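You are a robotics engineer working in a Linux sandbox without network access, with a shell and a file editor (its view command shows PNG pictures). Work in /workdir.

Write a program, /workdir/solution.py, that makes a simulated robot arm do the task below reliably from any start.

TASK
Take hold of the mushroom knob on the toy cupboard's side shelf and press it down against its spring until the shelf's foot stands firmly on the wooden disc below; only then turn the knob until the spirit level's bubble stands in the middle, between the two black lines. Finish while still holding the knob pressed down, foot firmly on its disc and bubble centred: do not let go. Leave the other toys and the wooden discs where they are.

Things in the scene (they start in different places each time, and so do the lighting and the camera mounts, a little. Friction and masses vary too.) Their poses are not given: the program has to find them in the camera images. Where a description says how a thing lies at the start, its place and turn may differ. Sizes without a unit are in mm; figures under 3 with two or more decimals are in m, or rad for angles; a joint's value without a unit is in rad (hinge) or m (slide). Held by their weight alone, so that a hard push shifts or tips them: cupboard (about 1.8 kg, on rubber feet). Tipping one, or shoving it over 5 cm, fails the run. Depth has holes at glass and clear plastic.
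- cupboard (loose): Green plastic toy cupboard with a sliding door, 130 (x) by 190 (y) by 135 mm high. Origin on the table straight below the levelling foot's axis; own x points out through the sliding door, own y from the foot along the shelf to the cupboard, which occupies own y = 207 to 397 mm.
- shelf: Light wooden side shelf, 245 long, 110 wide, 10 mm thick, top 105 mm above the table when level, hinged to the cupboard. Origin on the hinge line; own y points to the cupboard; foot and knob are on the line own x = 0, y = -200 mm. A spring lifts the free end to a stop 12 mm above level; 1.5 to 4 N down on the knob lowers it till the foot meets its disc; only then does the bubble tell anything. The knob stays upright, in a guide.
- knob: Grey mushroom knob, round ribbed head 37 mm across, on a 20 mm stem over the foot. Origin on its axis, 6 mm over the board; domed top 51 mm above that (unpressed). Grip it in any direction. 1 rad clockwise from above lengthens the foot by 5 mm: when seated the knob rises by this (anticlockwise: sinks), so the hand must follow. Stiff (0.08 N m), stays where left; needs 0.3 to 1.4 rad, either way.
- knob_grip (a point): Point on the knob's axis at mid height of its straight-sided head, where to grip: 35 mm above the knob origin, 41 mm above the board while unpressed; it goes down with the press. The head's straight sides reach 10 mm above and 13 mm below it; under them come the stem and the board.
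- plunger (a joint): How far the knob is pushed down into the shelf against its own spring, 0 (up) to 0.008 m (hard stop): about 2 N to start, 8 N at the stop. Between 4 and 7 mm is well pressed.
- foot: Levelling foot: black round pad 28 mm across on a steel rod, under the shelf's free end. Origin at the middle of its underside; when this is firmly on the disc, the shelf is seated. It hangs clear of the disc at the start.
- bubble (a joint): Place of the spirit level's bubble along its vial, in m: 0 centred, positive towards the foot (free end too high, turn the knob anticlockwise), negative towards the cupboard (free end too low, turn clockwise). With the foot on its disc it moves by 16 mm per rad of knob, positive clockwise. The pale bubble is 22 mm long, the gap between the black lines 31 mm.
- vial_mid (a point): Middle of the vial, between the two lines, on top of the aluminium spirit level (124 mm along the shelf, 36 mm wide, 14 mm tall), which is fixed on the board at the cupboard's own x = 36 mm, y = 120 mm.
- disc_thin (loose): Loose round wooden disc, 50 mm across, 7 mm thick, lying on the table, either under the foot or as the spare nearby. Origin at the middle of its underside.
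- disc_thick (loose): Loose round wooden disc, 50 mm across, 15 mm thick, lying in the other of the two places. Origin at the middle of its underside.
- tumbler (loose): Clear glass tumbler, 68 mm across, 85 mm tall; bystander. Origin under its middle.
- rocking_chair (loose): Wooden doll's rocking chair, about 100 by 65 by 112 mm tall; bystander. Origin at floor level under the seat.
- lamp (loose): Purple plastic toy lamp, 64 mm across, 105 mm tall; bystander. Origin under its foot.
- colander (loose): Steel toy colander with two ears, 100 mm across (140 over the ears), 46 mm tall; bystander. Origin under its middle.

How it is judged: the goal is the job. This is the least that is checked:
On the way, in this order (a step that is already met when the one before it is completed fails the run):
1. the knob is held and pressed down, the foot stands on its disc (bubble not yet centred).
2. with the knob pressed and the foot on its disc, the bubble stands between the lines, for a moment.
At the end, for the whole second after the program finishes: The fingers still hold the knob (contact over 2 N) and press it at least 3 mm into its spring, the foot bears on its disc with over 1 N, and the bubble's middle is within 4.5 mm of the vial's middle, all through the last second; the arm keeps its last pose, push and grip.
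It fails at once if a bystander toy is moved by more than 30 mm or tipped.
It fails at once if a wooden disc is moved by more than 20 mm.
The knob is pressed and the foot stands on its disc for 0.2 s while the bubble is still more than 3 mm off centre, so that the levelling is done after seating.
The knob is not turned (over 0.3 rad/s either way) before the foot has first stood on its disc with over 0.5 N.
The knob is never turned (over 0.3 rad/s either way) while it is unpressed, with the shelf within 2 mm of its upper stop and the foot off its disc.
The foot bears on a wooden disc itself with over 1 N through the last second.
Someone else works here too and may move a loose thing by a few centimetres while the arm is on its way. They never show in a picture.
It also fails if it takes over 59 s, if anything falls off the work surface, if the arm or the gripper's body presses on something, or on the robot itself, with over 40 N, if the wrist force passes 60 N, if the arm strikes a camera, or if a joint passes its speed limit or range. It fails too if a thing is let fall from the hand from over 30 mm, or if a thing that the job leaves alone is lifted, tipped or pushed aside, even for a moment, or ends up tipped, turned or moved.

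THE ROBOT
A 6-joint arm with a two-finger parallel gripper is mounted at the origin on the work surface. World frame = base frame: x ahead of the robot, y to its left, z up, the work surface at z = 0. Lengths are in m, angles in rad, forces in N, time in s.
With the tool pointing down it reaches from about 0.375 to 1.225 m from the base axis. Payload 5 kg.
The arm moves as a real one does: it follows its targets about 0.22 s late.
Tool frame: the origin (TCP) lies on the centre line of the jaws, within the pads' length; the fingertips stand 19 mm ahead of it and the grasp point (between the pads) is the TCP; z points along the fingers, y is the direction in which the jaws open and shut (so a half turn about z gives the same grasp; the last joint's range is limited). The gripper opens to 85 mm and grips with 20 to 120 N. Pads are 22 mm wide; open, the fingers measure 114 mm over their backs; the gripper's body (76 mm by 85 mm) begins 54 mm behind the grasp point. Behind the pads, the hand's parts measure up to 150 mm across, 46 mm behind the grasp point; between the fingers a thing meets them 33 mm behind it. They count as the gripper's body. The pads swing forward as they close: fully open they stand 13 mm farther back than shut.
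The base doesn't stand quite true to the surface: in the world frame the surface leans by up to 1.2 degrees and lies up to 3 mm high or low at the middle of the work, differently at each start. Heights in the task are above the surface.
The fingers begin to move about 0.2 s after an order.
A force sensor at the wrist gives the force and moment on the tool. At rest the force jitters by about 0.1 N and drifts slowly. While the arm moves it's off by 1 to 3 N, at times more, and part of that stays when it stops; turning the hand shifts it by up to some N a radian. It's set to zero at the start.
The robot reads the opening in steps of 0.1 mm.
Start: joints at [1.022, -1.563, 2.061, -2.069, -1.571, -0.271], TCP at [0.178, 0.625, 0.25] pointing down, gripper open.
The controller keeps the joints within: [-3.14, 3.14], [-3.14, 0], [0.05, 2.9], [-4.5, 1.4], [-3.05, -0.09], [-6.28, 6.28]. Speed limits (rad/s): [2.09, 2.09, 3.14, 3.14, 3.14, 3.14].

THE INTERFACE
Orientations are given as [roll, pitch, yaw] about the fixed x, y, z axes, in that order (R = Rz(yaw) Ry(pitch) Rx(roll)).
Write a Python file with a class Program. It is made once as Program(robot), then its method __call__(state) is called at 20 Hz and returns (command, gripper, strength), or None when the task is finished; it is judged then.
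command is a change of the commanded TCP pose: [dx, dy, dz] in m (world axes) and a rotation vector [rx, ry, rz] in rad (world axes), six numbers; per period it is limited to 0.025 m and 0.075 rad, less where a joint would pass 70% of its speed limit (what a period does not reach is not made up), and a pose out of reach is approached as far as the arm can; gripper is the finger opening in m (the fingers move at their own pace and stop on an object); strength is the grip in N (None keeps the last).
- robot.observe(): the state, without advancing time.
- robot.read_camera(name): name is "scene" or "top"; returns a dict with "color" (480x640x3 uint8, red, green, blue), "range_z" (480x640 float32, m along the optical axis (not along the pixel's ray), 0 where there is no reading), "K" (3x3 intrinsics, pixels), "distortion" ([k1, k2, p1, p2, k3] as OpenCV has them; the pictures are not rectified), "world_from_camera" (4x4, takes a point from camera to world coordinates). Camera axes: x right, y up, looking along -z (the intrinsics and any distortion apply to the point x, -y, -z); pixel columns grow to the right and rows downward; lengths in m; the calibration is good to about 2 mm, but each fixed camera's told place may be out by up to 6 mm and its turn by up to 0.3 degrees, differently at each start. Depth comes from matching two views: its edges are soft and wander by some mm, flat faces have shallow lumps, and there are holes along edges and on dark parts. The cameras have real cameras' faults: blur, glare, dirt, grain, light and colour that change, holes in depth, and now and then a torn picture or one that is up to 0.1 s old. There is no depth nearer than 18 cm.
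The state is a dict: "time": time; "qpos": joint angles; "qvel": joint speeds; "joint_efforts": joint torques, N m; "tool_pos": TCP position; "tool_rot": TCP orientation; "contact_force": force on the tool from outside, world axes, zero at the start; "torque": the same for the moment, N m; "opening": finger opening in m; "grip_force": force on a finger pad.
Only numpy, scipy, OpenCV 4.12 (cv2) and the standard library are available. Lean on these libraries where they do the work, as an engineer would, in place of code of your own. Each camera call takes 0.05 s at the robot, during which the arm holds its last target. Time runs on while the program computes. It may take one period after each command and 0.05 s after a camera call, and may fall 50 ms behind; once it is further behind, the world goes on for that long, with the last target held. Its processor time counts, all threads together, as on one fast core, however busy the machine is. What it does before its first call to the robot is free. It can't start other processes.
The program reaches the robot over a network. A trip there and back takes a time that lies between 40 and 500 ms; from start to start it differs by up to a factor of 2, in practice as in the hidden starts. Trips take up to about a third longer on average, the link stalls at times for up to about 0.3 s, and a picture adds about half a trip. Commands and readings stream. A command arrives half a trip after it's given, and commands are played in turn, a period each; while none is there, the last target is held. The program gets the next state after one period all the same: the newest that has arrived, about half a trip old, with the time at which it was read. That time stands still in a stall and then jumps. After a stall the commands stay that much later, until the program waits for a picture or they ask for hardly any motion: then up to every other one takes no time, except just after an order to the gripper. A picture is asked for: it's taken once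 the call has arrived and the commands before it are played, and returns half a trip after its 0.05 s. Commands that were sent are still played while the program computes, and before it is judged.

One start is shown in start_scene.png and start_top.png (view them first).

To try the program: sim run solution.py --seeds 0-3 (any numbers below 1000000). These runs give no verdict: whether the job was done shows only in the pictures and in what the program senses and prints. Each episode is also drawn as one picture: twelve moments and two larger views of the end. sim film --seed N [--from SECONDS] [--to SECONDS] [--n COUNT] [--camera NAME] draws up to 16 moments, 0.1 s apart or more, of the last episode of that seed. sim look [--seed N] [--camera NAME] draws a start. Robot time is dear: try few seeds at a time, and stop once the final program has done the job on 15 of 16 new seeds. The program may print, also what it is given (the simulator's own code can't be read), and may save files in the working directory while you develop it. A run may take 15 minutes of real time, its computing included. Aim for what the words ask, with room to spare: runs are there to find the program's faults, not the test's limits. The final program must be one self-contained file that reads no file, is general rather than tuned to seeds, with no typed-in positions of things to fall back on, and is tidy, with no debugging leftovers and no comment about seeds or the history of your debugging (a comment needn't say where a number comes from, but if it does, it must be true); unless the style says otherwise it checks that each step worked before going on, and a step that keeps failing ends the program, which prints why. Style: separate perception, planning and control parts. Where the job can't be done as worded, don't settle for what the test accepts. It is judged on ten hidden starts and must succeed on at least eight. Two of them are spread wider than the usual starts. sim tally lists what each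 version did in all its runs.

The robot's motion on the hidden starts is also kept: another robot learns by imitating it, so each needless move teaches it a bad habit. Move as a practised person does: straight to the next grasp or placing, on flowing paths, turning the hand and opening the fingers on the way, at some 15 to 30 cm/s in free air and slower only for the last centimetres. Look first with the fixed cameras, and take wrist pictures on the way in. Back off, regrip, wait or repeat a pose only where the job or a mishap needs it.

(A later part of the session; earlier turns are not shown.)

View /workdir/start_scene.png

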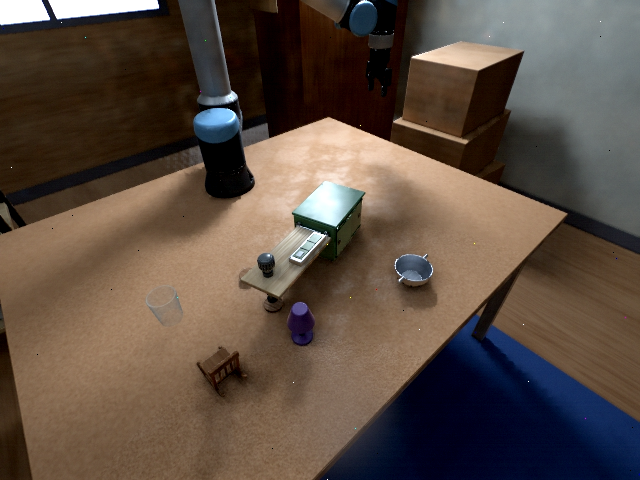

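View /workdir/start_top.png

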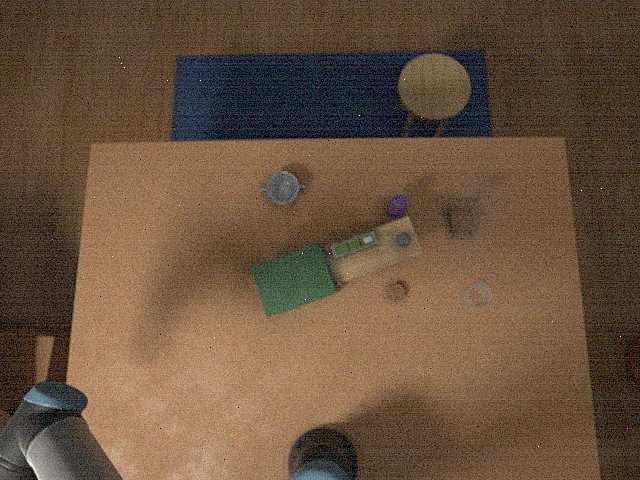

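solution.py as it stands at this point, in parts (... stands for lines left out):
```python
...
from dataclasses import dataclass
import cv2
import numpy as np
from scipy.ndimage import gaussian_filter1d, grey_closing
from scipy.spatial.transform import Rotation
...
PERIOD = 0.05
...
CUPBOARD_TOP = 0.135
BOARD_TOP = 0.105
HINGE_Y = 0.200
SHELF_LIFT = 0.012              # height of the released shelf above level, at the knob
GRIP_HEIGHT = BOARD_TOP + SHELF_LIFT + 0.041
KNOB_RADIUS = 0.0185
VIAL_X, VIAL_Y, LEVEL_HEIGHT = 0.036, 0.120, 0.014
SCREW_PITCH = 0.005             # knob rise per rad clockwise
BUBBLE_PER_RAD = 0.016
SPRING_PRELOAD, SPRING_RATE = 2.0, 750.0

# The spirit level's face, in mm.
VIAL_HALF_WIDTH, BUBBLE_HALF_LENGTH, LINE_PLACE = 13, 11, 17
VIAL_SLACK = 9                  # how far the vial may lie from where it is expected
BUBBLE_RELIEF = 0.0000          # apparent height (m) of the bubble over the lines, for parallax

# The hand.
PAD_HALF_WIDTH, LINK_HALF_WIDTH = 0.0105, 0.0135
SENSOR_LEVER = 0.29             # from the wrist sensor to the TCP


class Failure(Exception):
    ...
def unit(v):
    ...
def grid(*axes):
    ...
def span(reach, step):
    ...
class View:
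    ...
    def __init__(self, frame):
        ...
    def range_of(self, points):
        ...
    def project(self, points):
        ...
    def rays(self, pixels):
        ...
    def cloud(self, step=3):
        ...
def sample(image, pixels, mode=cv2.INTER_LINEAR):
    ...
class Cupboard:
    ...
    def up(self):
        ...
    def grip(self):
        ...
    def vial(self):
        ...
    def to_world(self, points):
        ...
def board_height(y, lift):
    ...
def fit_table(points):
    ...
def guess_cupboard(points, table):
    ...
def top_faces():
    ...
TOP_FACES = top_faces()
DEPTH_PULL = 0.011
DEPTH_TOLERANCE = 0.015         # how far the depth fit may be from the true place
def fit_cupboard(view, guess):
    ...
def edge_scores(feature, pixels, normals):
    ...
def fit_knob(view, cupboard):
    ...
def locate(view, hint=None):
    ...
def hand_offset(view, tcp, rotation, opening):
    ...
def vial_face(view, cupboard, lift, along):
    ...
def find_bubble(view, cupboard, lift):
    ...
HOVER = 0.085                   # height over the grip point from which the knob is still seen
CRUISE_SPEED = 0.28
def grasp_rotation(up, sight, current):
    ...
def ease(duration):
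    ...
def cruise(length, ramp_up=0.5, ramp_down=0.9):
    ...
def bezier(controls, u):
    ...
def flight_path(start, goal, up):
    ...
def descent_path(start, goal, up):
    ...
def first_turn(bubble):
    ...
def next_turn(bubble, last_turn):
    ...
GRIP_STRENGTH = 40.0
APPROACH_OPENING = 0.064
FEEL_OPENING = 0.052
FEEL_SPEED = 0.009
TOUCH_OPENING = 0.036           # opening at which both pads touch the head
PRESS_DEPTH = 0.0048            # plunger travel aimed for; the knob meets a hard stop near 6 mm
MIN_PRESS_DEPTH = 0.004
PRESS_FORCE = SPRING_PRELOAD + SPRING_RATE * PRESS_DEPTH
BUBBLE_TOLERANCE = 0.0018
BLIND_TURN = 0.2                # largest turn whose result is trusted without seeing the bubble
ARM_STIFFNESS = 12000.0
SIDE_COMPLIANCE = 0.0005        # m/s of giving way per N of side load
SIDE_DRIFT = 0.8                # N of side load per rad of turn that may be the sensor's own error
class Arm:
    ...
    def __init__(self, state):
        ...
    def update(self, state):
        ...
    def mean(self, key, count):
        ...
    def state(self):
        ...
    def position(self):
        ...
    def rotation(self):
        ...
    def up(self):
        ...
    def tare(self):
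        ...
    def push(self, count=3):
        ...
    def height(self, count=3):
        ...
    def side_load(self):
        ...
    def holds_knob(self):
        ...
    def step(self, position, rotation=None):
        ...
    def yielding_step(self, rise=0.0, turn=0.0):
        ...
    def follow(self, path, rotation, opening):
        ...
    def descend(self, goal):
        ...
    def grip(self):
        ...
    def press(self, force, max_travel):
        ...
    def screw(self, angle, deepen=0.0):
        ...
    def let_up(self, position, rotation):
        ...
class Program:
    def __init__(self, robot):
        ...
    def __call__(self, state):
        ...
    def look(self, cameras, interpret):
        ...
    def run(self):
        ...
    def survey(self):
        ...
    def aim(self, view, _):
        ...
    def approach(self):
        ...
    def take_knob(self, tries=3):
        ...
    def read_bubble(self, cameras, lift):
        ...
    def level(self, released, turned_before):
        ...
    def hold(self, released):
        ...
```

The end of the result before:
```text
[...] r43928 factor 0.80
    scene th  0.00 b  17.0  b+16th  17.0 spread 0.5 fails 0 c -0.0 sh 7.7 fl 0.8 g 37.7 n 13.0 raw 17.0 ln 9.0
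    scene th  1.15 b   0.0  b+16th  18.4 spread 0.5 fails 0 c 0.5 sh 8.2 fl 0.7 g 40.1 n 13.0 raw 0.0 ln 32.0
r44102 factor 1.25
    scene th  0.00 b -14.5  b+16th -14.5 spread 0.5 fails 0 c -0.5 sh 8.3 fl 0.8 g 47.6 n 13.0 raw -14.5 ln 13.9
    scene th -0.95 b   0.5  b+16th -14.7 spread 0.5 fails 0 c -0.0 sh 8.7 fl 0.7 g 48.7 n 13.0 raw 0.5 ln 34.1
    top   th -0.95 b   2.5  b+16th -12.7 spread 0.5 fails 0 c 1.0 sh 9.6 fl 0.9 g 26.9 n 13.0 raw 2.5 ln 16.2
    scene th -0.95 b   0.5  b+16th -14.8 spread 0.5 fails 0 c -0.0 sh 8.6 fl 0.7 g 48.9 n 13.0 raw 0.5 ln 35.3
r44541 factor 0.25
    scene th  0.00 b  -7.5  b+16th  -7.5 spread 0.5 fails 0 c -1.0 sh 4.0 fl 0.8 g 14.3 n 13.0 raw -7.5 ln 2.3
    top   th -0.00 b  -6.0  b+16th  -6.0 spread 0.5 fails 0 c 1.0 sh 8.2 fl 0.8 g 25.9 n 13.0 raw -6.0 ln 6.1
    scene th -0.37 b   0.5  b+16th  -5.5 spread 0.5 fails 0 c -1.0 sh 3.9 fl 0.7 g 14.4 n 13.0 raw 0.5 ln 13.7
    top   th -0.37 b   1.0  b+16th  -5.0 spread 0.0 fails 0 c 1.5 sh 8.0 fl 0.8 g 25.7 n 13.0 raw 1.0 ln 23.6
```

```bash
cd /workdir; sed -i 's/BUBBLE_RELIEF = 0.0000 /BUBBLE_RELIEF = 0.0015 /' solution.py; cat solution.py dev/wrap.py > dev/w.py; for s in 41 53 16; do sim run dev/w.py --seeds $s; done; cat solution.py
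```

```text
seed 41: ran (13.82 s, 0.33 s of it while the program computed)
  peaks (forces smoothed over 0.04 s; joint_speed as a share of its limit): {'wrist_N': 5.68, 'joint_speed': 0.24}
  printed:
    aim t=4.3 moved [ 0.5  0.6 -0. ] [-6.4  2.4 -4.6] corr [-4.5  4.2 -4.6] yaw 43 [0.6   0.05  0.169]
    Seated, with the bubble at -5.0 mm.
    Turned -0.25 rad: bubble at +0.2 mm.
    Done: holding the knob down with 5.3 N.
    DONE t=12.5
    grip 2.3s side max 4.2 push -0.3..1.7 xy moved 1.4 | press 2.9s side max 1.2 push 1.5..5.6 xy moved 1.0 | screw 1.4s side max 0.5 push 4.9..5.9 xy moved 0.1 | 5 pics r38515.pkl
seed 41 drawn, picture: /workdir/pics/film_37_41.png
1 run
seed 53: ran (14.49 s)
  peaks (forces smoothed over 0.04 s; joint_speed as a share of its limit): {'wrist_N': 5.72, 'joint_speed': 0.28}
  printed:
    aim t=4.1 moved [-0.1 -0.7  0. ] [ 0.1 -6.  -1.9] corr [-0.1 -6.3 -1.9] yaw 31 [0.495 0.015 0.163]
    Seated, with the bubble at -8.8 mm.
    Turned -0.49 rad: bubble at +0.7 mm.
    Done: holding the knob down with 5.6 N.
    DONE t=13.1
    grip 2.2s side max 4.7 push -0.1..1.7 xy moved 2.3 | press 3.1s side max 1.2 push 1.5..5.3 xy moved 1.0 | screw 1.9s side max 1.0 push 4.5..6.5 xy moved 0.1 | 5 pics r43855.pkl
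seed 53 drawn, picture: /workdir/pics/film_38_53.png
1 run
seed 16: ran (23.67 s, 0.14 s of it while the program computed)
  peaks (forces smoothed over 0.04 s; joint_speed as a share of its limit): {'wrist_N': 5.77, 'joint_speed': 0.4}
  printed:
    aim t=4.3 moved [ 0.1  0.  -0. ] [-3.5 -3.6  1.5] corr [-3.4 -3.5  1.5] yaw 29 [0.716 0.022 0.159]
    Seated, with the bubble at +19.5 mm.
    Turned +1.28 rad: bubble out of view.
    The hand hides the bubble: taking a new grip.
    Seated, with the bubble at +3.0 mm.
    Turned +0.19 rad: bubble at +0.5 mm.
    Done: holding the knob down with 5.5 N.
    DONE t=22.2
    grip 12.7s side max 1.4 push -0.2..1.2 xy moved 0.0 | press 12.9s side max 1.3 push 1.2..5.7 xy moved 0.6 | screw 12.6s side max 2.2 push 4.0..6.6 xy moved 0.6 | 9 pics r40601.pkl
seed 16 drawn, picture: /workdir/pics/film_39_16.png
1 run
"""Seat the toy cupboard's side shelf on its disc and level it with the knob.

Both fixed cameras find the knob. The hand comes down with its jaws along the scene
camera's line of sight: that keeps the spirit level in view, the camera centres the hand
across the jaws, and touch centres it along them. The knob is then pressed by force and
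turned, the hand following the screw, until the camera shows the bubble centred.
"""
from dataclasses import dataclass

import cv2
import numpy as np
from scipy.ndimage import gaussian_filter1d, grey_closing
from scipy.spatial.transform import Rotation

cv2.setNumThreads(1)

PERIOD = 0.05

# The toy, in the cupboard's own frame (m, rad, N).
CUPBOARD_TOP = 0.135
BOARD_TOP = 0.105
HINGE_Y = 0.200
SHELF_LIFT = 0.012              # height of the released shelf above level, at the knob
GRIP_HEIGHT = BOARD_TOP + SHELF_LIFT + 0.041
KNOB_RADIUS = 0.0185
VIAL_X, VIAL_Y, LEVEL_HEIGHT = 0.036, 0.120, 0.014
SCREW_PITCH = 0.005             # knob rise per rad clockwise
BUBBLE_PER_RAD = 0.016
SPRING_PRELOAD, SPRING_RATE = 2.0, 750.0

# The spirit level's face, in mm.
VIAL_HALF_WIDTH, BUBBLE_HALF_LENGTH, LINE_PLACE = 13, 11, 17
VIAL_SLACK = 9                  # how far the vial may lie from where it is expected
BUBBLE_RELIEF = 0.0015          # apparent height (m) of the bubble over the lines, for parallax

# The hand.
PAD_HALF_WIDTH, LINK_HALF_WIDTH = 0.0105, 0.0135
SENSOR_LEVER = 0.29             # from the wrist sensor to the TCP


class Failure(Exception):
    """A step did not work; the text says why."""


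def unit(v):
    return v / np.linalg.norm(v)


def grid(*axes):
    """All combinations of the given values, one per row."""
    return np.stack(np.meshgrid(*axes, indexing="ij"), -1).reshape(-1, len(axes))


def span(reach, step):
    return np.arange(-reach, reach + step / 2, step)


# ---------------------------------------------------------------------------- perception

class View:
    """One colour and depth picture with its camera model."""

    def __init__(self, frame):
        self.rgb = frame["color"].astype(np.float32)
        self.depth = frame["range_z"]
        self.K = np.asarray(frame["K"], float)
        self.distortion = np.asarray(frame["distortion"], float)
        pose = np.asarray(frame["world_from_camera"], float)
        self.axes = pose[:3, :3] * [1, -1, -1]
        self.eye = pose[:3, 3]

    def range_of(self, points):
        return (points - self.eye) @ self.axes[:, 2]

    def project(self, points):
        """Pixels of world points (much cheaper than cv2.projectPoints, which adds Jacobians)."""
        p = (points - self.eye) @ self.axes
        x, y = p[..., 0] / p[..., 2], p[..., 1] / p[..., 2]
        k1, k2, p1, p2, k3 = self.distortion
        r2 = x * x + y * y
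        radial = 1 + r2 * (k1 + r2 * (k2 + r2 * k3))
        u = x * radial + 2 * p1 * x * y + p2 * (r2 + 2 * x * x)
        v = y * radial + 2 * p2 * x * y + p1 * (r2 + 2 * y * y)
        return np.stack([self.K[0, 0] * u + self.K[0, 2], self.K[1, 1] * v + self.K[1, 2]], -1)

    def rays(self, pixels):
        pixels = np.asarray(pixels, float).reshape(-1, 1, 2)
        xy = cv2.undistortPoints(pixels, self.K, self.distortion)[:, 0]
        return np.c_[xy, np.ones(len(xy))] @ self.axes.T

    def cloud(self, step=3):
        """Depth points low over the work surface in front of the robot."""
        v, u = (step * i for i in np.nonzero(self.depth[::step, ::step] > 0))
        p = self.eye + self.rays(np.c_[u, v]) * self.depth[v, u][:, None]
        return p[(p[:, 0] > 0.15) & (p[:, 0] < 1.0) & (abs(p[:, 1]) < 0.6) & (abs(p[:, 2] - 0.08) < 0.12)]


def sample(image, pixels, mode=cv2.INTER_LINEAR):
    return cv2.remap(image, pixels.astype(np.float32), None, mode)


@dataclass
class Cupboard:
    """The cupboard's pose as one camera sees it. table holds a, b, c of z = a x + b y + c."""
    table: np.ndarray
    xy: np.ndarray
    yaw: float

    @property
    def up(self):
        return unit(np.r_[-self.table[:2], 1.0])

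    @property
    def grip(self):
        return self.to_world(np.array([0.0, 0.0, GRIP_HEIGHT]))

    @property
    def vial(self):
        return self.to_world(np.array([VIAL_X, VIAL_Y, BOARD_TOP + LEVEL_HEIGHT]))

    def to_world(self, points):
        x_axis = np.array([np.cos(self.yaw), np.sin(self.yaw)])
        x_axis = unit(np.r_[x_axis, x_axis @ self.table[:2]])
        origin = np.r_[self.xy, self.xy @ self.table[:2] + self.table[2]]
        return origin + points @ np.array([x_axis, np.cross(self.up, x_axis), self.up])


def board_height(y, lift):
    return BOARD_TOP + lift * (1 - y / HINGE_Y)


def fit_table(points):
    design = np.c_[points[:, :2], np.ones(len(points))]
    plane = np.zeros(3)
    for tolerance in (0.03, 0.012, 0.007, 0.005):
        near = abs(points[:, 2] - design @ plane) < tolerance
        if near.sum() < 200:
            raise Failure("the table is not in the depth picture")
        plane = np.linalg.lstsq(design[near], points[near, 2], rcond=None)[0]
    return plane


def guess_cupboard(points, table):
    """Rough pose from the largest raised patch, whose higher end is the cupboard."""
    height = points[:, 2] - points[:, :2] @ table[:2] - table[2]
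    raised = (height > 0.097) & (height < 0.145)
    xy, height = points[raised, :2], height[raised]
    if len(xy) < 100:
        raise Failure("nothing as tall as the cupboard is in view")
    cells = ((xy - xy.min(0)) / 0.012).astype(int)
    occupied = np.zeros(cells.max(0) + 1, np.uint8)
    occupied[cells[:, 0], cells[:, 1]] = 1
    labels = cv2.connectedComponents(occupied)[1][cells[:, 0], cells[:, 1]]
    largest = labels == np.bincount(labels).argmax()
    xy, high = xy[largest], height[largest] > CUPBOARD_TOP - 0.007
    if min(high.sum(), (~high).sum()) < 20:
        raise Failure("no cupboard with a shelf is in view")
    box, shelf = np.median(xy[high], 0), np.median(xy[~high], 0)
    along = unit(box - shelf)
    return Cupboard(table, box - 0.30 * along, np.arctan2(-along[0], along[1]))


def top_faces():
    """Points on the cupboard's roof, the released board and the knob's dome."""
    roof = grid([-0.06, -0.05, 0.05, 0.06], np.linspace(0.213, 0.391, 8), [CUPBOARD_TOP])
    roof_ends = grid(span(0.04, 0.02), [0.215, 0.381, 0.391], [CUPBOARD_TOP])
    board = np.r_[grid([-0.05, -0.04], np.linspace(-0.04, 0.18, 10)),
                  grid([0.04, 0.05], np.linspace(-0.04, 0.045, 7)),
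                  grid(span(0.03, 0.015), [-0.04, -0.03])]
    board = np.c_[board, board_height(board[:, 1], SHELF_LIFT)]
    dome = grid(span(0.009, 0.006), span(0.009, 0.006), [GRIP_HEIGHT + 0.013])
    return np.r_[roof, roof_ends, board, dome]


TOP_FACES = top_faces()
DEPTH_PULL = 0.011
DEPTH_TOLERANCE = 0.015         # how far the depth fit may be from the true place


def fit_cupboard(view, guess):
    """Search round a guess for the pose whose top faces agree best with the depth picture."""
    pose = np.r_[guess.xy, guess.yaw]
    for reach, step, turn, turn_step in ((0.075, 0.015, 0.36, 0.09), (0.015, 0.005, 0.09, 0.03),
                                         (0.004, 0.002, 0.03, 0.01)):
        shifts = grid(span(reach, step), span(reach, step))
        offsets = np.c_[shifts, shifts @ guess.table[:2]][:, None]
        trials = []
        for yaw in pose[2] + span(turn, turn_step):
            points = Cupboard(guess.table, pose[:2], yaw).to_world(TOP_FACES) + offsets
            seen = sample(view.depth, view.project(points), cv2.INTER_NEAREST)
            gap = seen - view.range_of(points)
            # A hidden point tells nothing; seeing through a point speaks against the pose.
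            votes = np.exp(-(gap / 0.012) ** 2) - np.clip(gap / 0.03, 0, 1)
            scores = np.where(seen > 0, votes, 0).mean(1)
            trials.append((scores.max(), *(pose[:2] + shifts[scores.argmax()]), yaw))
        score, *pose = max(trials)
    if score < 0.3:
        raise Failure("the cupboard does not match the depth picture")
    # Seen aslant, the soft depth edges draw the fit towards the camera.
    drawn = DEPTH_PULL * unit(view.eye - guess.grip)[:2]
    return Cupboard(guess.table, pose[:2] - drawn, pose[2])


def edge_scores(feature, pixels, normals):
    """Mean rise of a feature across each trial outline; the root keeps strong edges from ruling."""
    rise = sample(feature, pixels + normals) - sample(feature, pixels - normals)
    return (np.sign(rise) * np.sqrt(abs(rise))).mean(1)


def fit_knob(view, cupboard):
    """Sharpen the pose by matching the grey head's outline against the wood behind it."""
    angles = np.linspace(0, 2 * np.pi, 48, endpoint=False)
    rings = [np.c_[radius * np.cos(angles), radius * np.sin(angles), np.full(48, GRIP_HEIGHT + z)]
             for radius, z in ((KNOB_RADIUS - 0.001, -0.013), (KNOB_RADIUS - 0.0005, 0.009), (0.010, 0.014))]
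    head = view.project(cupboard.to_world(np.vstack(rings)))
    normals = np.c_[np.cos(angles), np.sin(angles)]
    outline = head[(head @ normals.T).argmax(0)]
    warmth = cv2.GaussianBlur(view.rgb[..., 0] - 0.7 * view.rgb[..., 2], (0, 0), 0.7)
    shift = np.zeros(2)
    for reach, step in ((6, 0.75), (0.8, 0.1)):
        shifts = shift + grid(span(reach, step), span(reach, step))
        scores = edge_scores(warmth, outline + shifts[:, None], normals)
        shift = shifts[scores.argmax()]
    if scores.max() < 1.5:
        raise Failure("the knob's outline is not visible")
    ray = view.rays(view.project(cupboard.grip) + shift)[0]
    grip = view.eye + ray * ((cupboard.grip - view.eye) @ cupboard.up) / (ray @ cupboard.up)
    if np.linalg.norm(grip - cupboard.grip) > DEPTH_TOLERANCE:
        raise Failure("the knob's outline is not where the depth picture puts it")
    return Cupboard(cupboard.table, cupboard.xy + (grip - cupboard.grip)[:2], cupboard.yaw)


def locate(view, hint=None):
    """The cupboard's pose in one view, starting from another camera's result if there is one."""
    points = view.cloud()
    table = fit_table(points[::3])
    guess = Cupboard(table, hint.xy, hint.yaw) if hint else guess_cupboard(points, table)
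    return fit_knob(view, fit_cupboard(view, guess))


def hand_offset(view, tcp, rotation, opening):
    """How far along the hand's x axis its near finger appears from where it is; None if unclear."""
    across, jaws, ahead = rotation.as_matrix().T
    outward = jaws * np.sign(jaws @ (view.eye - tcp))
    pad, link = tcp + outward * (opening / 2 + 0.004), tcp + outward * (opening / 2 + 0.010)
    edges = ([(pad - back * ahead, PAD_HALF_WIDTH) for back in np.linspace(-0.008, 0.008, 8)]
             + [(link - back * ahead, LINK_HALF_WIDTH) for back in np.linspace(0.028, 0.040, 5)])
    outline = np.array([centre + side * half * across for side in (-1, 1) for centre, half in edges])
    normals = np.repeat([-1, 1], len(edges))[:, None] * unit(view.project(tcp + 0.01 * across) - view.project(tcp))
    offsets = span(0.014, 0.0002)
    red = cv2.GaussianBlur(view.rgb[..., 0], (0, 0), 0.7)
    scores = edge_scores(red, view.project(outline + offsets[:, None, None] * across), normals)
    return offsets[scores.argmax()] if scores.max() > 2 else None


def vial_face(view, cupboard, lift, along):
    """The vial straightened out: colour and greenness, one row per mm across it."""
    x, y = np.meshgrid(VIAL_X + span(VIAL_HALF_WIDTH + 4 + VIAL_SLACK, 1) / 1000, VIAL_Y - along / 1000, indexing="ij")
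    points = cupboard.to_world(np.dstack([x, y, board_height(y, lift) + LEVEL_HEIGHT]))
    face = sample(view.rgb, view.project(points))
    green = face @ np.float32([-0.65, 1, -0.35])
    rows = np.percentile(green[:, abs(along) < 42], 75, axis=1)
    window = np.where(abs(span(VIAL_HALF_WIDTH + 4, 1)) <= VIAL_HALF_WIDTH, 1.0, -1.0)
    first = np.correlate(rows, window).argmax() + 4
    inside = slice(first, first + 2 * VIAL_HALF_WIDTH + 1)
    return face[inside], green[inside], np.percentile(rows[inside], 75)


def find_bubble(view, cupboard, lift):
    """The bubble's place in m, positive towards the foot, on a shelf about `lift` above level."""
    along, across = span(66, 0.5), span(VIAL_HALF_WIDTH, 1)
    line_gone = 17                  # samples; a closing this long wipes out a line
    face, green, full_green = vial_face(view, cupboard, lift, along)
    if full_green < 4:
        raise Failure("the vial is not in view")

    bright = face[..., 1]
    lineless = grey_closing(bright, size=(1, line_gone))
    clear = lineless[:, abs(along) <= 28].min(1) > 0.45 * np.median(bright[green > 0.7 * full_green])
    lane = clear & (abs(across) <= 6)
    if lane.sum() < 4:
        raise Failure("a finger hides the bubble")

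    # The lines are wider than the bubble, so a part of each always shows.
    darkness = gaussian_filter1d((lineless - bright)[clear & (abs(across) <= 11)].mean(0), 2)
    middles = span(VIAL_SLACK, 0.1)
< truncated lines 323-404 >
... so it takes less."""
    return bubble / BUBBLE_PER_RAD * (0.8 if bubble * last_turn < 0 else 1.0)


# ------------------------------------------------------------------------------- control

GRIP_STRENGTH = 40.0
APPROACH_OPENING = 0.064
FEEL_OPENING = 0.052
FEEL_SPEED = 0.009
TOUCH_OPENING = 0.036           # opening at which both pads touch the head
PRESS_DEPTH = 0.0048            # plunger travel aimed for; the knob meets a hard stop near 6 mm
MIN_PRESS_DEPTH = 0.004
PRESS_FORCE = SPRING_PRELOAD + SPRING_RATE * PRESS_DEPTH
BUBBLE_TOLERANCE = 0.0018
BLIND_TURN = 0.2                # largest turn whose result is trusted without seeing the bubble
ARM_STIFFNESS = 12000.0
SIDE_COMPLIANCE = 0.0005        # m/s of giving way per N of side load
SIDE_DRIFT = 0.8                # N of side load per rad of turn that may be the sensor's own error


class Arm:
    """Motion and force primitives. Those that take time are generators of commands."""

    def __init__(self, state):
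        self.history = [state]
        self.fresh = True
        self.target = self.position
        self.target_rotation = self.rotation
        self.opening = state["opening"]
        self.tare()

    def update(self, state):
        self.fresh = state["time"] > self.state["time"]
        if self.fresh:
            self.history = self.history[-9:] + [state]

    def mean(self, key, count):
        return np.mean([state[key] for state in self.history[-count:]], axis=0)

    @property
    def state(self):
        return self.history[-1]

    @property
    def position(self):
        return np.array(self.state["tool_pos"], float)

    @property
    def rotation(self):
        return Rotation.from_euler("xyz", self.state["tool_rot"])

    @property
    def up(self):
        return -self.target_rotation.as_matrix()[:, 2]

    def tare(self):
        self.force_zero = self.mean("contact_force", 5)
        self.torque_zero = self.mean("torque", 5)
        self.tare_rotation = self.target_rotation

    def push(self, count=3):
        """Force with which the hand presses down."""
        return (self.mean("contact_force", count) - self.force_zero) @ self.up

    def height(self, count=3):
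        return self.mean("tool_pos", count) @ self.up

    def side_load(self):
        """Sideways force on the fingers, from the moment, which drifts less than the force."""
        return np.cross(self.up, self.state["torque"] - self.torque_zero) / SENSOR_LEVER

    def holds_knob(self):
        return self.state["grip_force"] > GRIP_STRENGTH / 2 and abs(self.state["opening"] - TOUCH_OPENING) < 0.004

    def step(self, position, rotation=None):
        rotation = self.target_rotation if rotation is None else rotation
        command = np.r_[position - self.target, (rotation * self.target_rotation.inv()).as_rotvec()]
        self.target, self.target_rotation = position, rotation
        return command, self.opening, GRIP_STRENGTH

    def yielding_step(self, rise=0.0, turn=0.0):
        """Move along and about the knob's axis while giving way to side loads, which rock the cupboard."""
        load = self.side_load()
        size = np.linalg.norm(load)
        doubt = 0.1 + SIDE_DRIFT * (self.target_rotation * self.tare_rotation.inv()).magnitude()
        give = load * np.clip(size - doubt, 0, 6) / max(size, 1e-6) * SIDE_COMPLIANCE * PERIOD * self.fresh
        return self.step(self.target + rise * self.up + give,
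                         Rotation.from_rotvec(turn * self.up) * self.target_rotation)

    def follow(self, path, rotation, opening):
        """Follow a path, turning the hand and setting the fingers on the way."""
        first_rotation, first_opening = self.target_rotation, self.opening
        turn = (rotation * first_rotation.inv()).as_rotvec()
        progress = np.r_[ease(0.8 * len(path) * PERIOD), np.ones(len(path))]
        for point, done in zip(path, progress):
            self.opening = first_opening + done * (opening - first_opening)
            yield self.step(point, Rotation.from_rotvec(turn * done) * first_rotation)

    def descend(self, goal):
        """Lower the open fingers round the knob."""
        self.tare()
        for point in descent_path(self.target, goal, self.up):
            if self.push() > 6:
                raise Failure("a finger met something on the way down")
            yield self.step(point)
        for done in ease(0.45):
            self.opening = APPROACH_OPENING + done * (FEEL_OPENING - APPROACH_OPENING)
            yield self.step(goal)

    def grip(self):
        """Close slowly; when one pad touches, shift so that the other meets the knob in place."""
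        jaws = self.target_rotation.as_matrix()[:, 1]
        shift = 0.0
        self.tare()
        while self.opening > TOUCH_OPENING - 0.006:
            load = self.side_load() @ jaws
            if abs(load) > 0.4 and self.state["grip_force"] > 0.1:
                shift = np.sign(load) * max(self.state["opening"] - TOUCH_OPENING, 0) / 2
                break
            if self.state["opening"] > TOUCH_OPENING + 0.012 and self.state["grip_force"] < 0.05:
                self.tare()
            self.opening -= FEEL_SPEED * PERIOD
            yield self.step(self.target)
        start, first_opening = self.target, self.opening
        for done in np.linspace(0, 1, 5 + int(abs(shift) / 0.001))[1:]:
            self.opening = first_opening + done ** 2 * min(TOUCH_OPENING - first_opening, 0)
            yield self.step(start + jaws * shift * (1 - (1 - done) ** 3))
        self.opening = TOUCH_OPENING - 0.012
        for _ in range(30):
            if self.holds_knob():
                return
            yield self.step(self.target)
        raise Failure("the fingers did not close on the knob")

    def press(self, force, max_travel):
        """Press until the knob pushes back with the given force.

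        The target leads the hand only by what the knob's spring would take up if the foot
        were already seated, so the lagging arm does not run into the hard stop.
        """
        floor = self.target @ self.up - max_travel
        speed, steady = 0.0, 0
        for _ in range(160):
            missing = force - self.push()
            goal = self.height() - missing / SPRING_RATE - force / ARM_STIFFNESS
            speed = np.clip((goal - self.target @ self.up) / 0.12, max(speed - 0.004, -0.02), 0.004)
            steady = steady + self.fresh if abs(missing) < 0.5 else 0
            if steady >= 3:
                return
            if not self.holds_knob():
                raise Failure("the knob slipped from the fingers")
            if self.target @ self.up < floor:
                raise Failure("the foot did not meet its disc")
            yield self.yielding_step(speed * PERIOD)
        raise Failure("the pressing force did not settle")

    def screw(self, angle, deepen=0.0):
        """Turn the knob anticlockwise by an angle, sinking with its thread, and come to rest."""
        for share in np.diff(ease(0.5 + abs(angle) / 0.6), prepend=0):
            if not self.holds_knob():
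                raise Failure("the knob slipped from the fingers")
            relief = np.clip(self.push() - 10, 0, 10) * 0.0003 * PERIOD
            yield self.yielding_step(relief - share * (SCREW_PITCH * angle + deepen), share * angle)
        for count in range(30):
            if count >= 6 and (self.rotation * self.target_rotation.inv()).magnitude() < 0.01:
                return
            yield self.yielding_step()

    def let_up(self, position, rotation):
        """Let the knob rise to where it was gripped, open, and only then turn the hand back."""
        for rise in np.diff(ease(0.8), prepend=0) * ((position - self.target) @ self.up):
            yield self.yielding_step(rise)
        self.opening = FEEL_OPENING
        for _ in range(40):
            if self.state["opening"] > FEEL_OPENING - 0.003:
                break
            yield self.step(self.target)
        else:
            raise Failure("the fingers did not open")
        turn = (rotation * self.target_rotation.inv()).magnitude()
        path = bezier([self.target, position], ease(0.4 + turn / 1.2))
        yield from self.follow(np.r_[path, [position] * 8], rotation, FEEL_OPENING)


# ---------------------------------------------------------------------------------- task

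class Program:
    def __init__(self, robot):
        self.robot = robot
        self.arm = None
        self.steps = self.run()

    def __call__(self, state):
        if self.arm is None:
            self.arm = Arm(state)
        self.arm.update(state)
        try:
            return next(self.steps, None)
        except Failure as failure:
            print(f"Stopped: {failure}.")
            return None

    def look(self, cameras, interpret):
        """Try the cameras in turn until a picture can be interpreted."""
        for camera in cameras:
            view = View(self.robot.read_camera(camera))
            self.arm.update(self.robot.observe())
            try:
                return interpret(view, camera)
            except Failure as failure:
                reason = failure
        raise reason

    def run(self):
        arm = self.arm
        self.survey()
        yield from self.take_knob()
        for regrips in range(3):
            position, rotation, released = arm.target, arm.target_rotation, arm.height(1)
            yield from arm.press(PRESS_FORCE, max_travel=0.032)
            if (yield from self.level(released, turned_before=regrips > 0)):
                yield from self.hold(released)
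                return
            if regrips < 2:
                print("The hand hides the bubble: taking a new grip.")
                yield from arm.let_up(position, rotation)
                yield from arm.grip()
        raise Failure("the hand keeps hiding the bubble")

    def survey(self):
        """Find the cupboard with both cameras; their mean evens out the errors of their mounts."""
        try:
            from_top = self.look(["top"] * 3, lambda view, _: locate(view))
        except Failure as failure:
            print(f"Going by the scene camera alone: {failure}.")
            from_top = None
        self.cupboard, self.eye = self.look(["scene"] * 4, lambda view, _: (locate(view, from_top), view.eye))
        if from_top is None or np.linalg.norm(from_top.grip - self.cupboard.grip) > 0.028:
            from_top = self.cupboard
        self.top_table, self.top_shift = from_top.table, from_top.xy - self.cupboard.xy
        self.up = unit(from_top.up + self.cupboard.up)
        self.correction = (from_top.grip - self.cupboard.grip) / 2

    def aim(self, view, _):
        """Update the cupboard's pose from a picture with the hand over the knob.

        Returns the grip point, or None if the knob has been moved: it may then be behind a
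        finger, so its outline is not trusted until the hand has followed.
        """
        arm = self.arm
        rough = fit_cupboard(view, self.cupboard)
        if np.linalg.norm(rough.xy - self.cupboard.xy) > DEPTH_TOLERANCE:
            self.cupboard = rough
            return None
        self.cupboard = fit_knob(view, rough)
        grip = self.cupboard.grip + self.correction
        offset = hand_offset(view, arm.position, arm.rotation, arm.state["opening"])
        if offset is None:
            return grip
        across = arm.rotation.as_matrix()[:, 0]
        return grip - across * (offset + self.correction @ across)

    def approach(self):
        """Go over the knob and look again, following it if it has been moved. Returns the grip point."""
        arm = self.arm
        for _ in range(5):
            rotation = grasp_rotation(self.up, self.eye - self.cupboard.grip, arm.target_rotation)
            hover = self.cupboard.grip + self.correction + HOVER * self.up
            distance = np.linalg.norm(hover - arm.target)
            if distance > 0.15:
                path = flight_path(arm.target, hover, self.up)
            else:
                path = bezier([arm.target, hover], ease(0.4 + distance / 0.15))
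            yield from arm.follow(np.r_[path, [hover] * 2], rotation, APPROACH_OPENING)
            grip = self.look(["scene"] * 5, self.aim)
            if grip is not None:
                return grip
        raise Failure("the knob is never where it was last seen")

    def take_knob(self, tries=3):
        arm = self.arm
        for left in reversed(range(tries)):
            grip = yield from self.approach()
            try:
                yield from arm.descend(grip)
                yield from arm.grip()
                return
            except Failure as failure:
                print(f"Missed the knob: {failure}.")
                arm.opening = APPROACH_OPENING
                path = bezier([arm.target, grip + HOVER * self.up], np.r_[np.zeros(6), ease(0.8)])
                yield from arm.follow(path, arm.target_rotation, APPROACH_OPENING)
                if not left:
                    raise

    def read_bubble(self, cameras, lift):
        poses = {"scene": self.cupboard,
                 "top": Cupboard(self.top_table, self.cupboard.xy + self.top_shift, self.cupboard.yaw)}
        return self.look(cameras, lambda view, camera: find_bubble(view, poses[camera], lift))

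    def level(self, released, turned_before):
        """Turn the pressed knob until the bubble is centred. Returns False if it is lost from view."""
        arm = self.arm
        lift = SHELF_LIFT + PRESS_DEPTH - (released - arm.height())
        bubble = self.read_bubble(["scene", "top"] * 4, lift)
        print(f"Seated, with the bubble at {1000 * bubble:+.1f} mm.")
        if turned_before and abs(bubble) < BUBBLE_TOLERANCE:
            return True
        angle = next_turn(bubble, 0.0) if turned_before else first_turn(bubble)
        for _ in range(6):
            yield from arm.screw(angle)
            lift -= SCREW_PITCH * angle
            try:
                bubble = self.read_bubble(["scene", "top", "scene"], lift)
            except Failure:
                print(f"Turned {angle:+.2f} rad: bubble out of view.")
                return abs(angle) < BLIND_TURN
            print(f"Turned {angle:+.2f} rad: bubble at {1000 * bubble:+.1f} mm.")
            if abs(bubble) < BUBBLE_TOLERANCE:
                return True
            angle = next_turn(bubble, angle)
        raise Failure("the bubble does not come to the middle")

    def hold(self, released):
        """Check the press: with the shelf level, the hand's travel gives its depth without the force sensor."""
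        arm = self.arm
        depth = released - arm.height() - SHELF_LIFT
        if depth < MIN_PRESS_DEPTH:
            yield from arm.screw(0.0, deepen=min(PRESS_DEPTH - depth, 0.002))
        if not arm.holds_knob() or arm.push(5) < PRESS_FORCE - 1.5:
            raise Failure("the knob is no longer held firmly down")
        print(f"Done: holding the knob down with {arm.push(5):.1f} N.")
```

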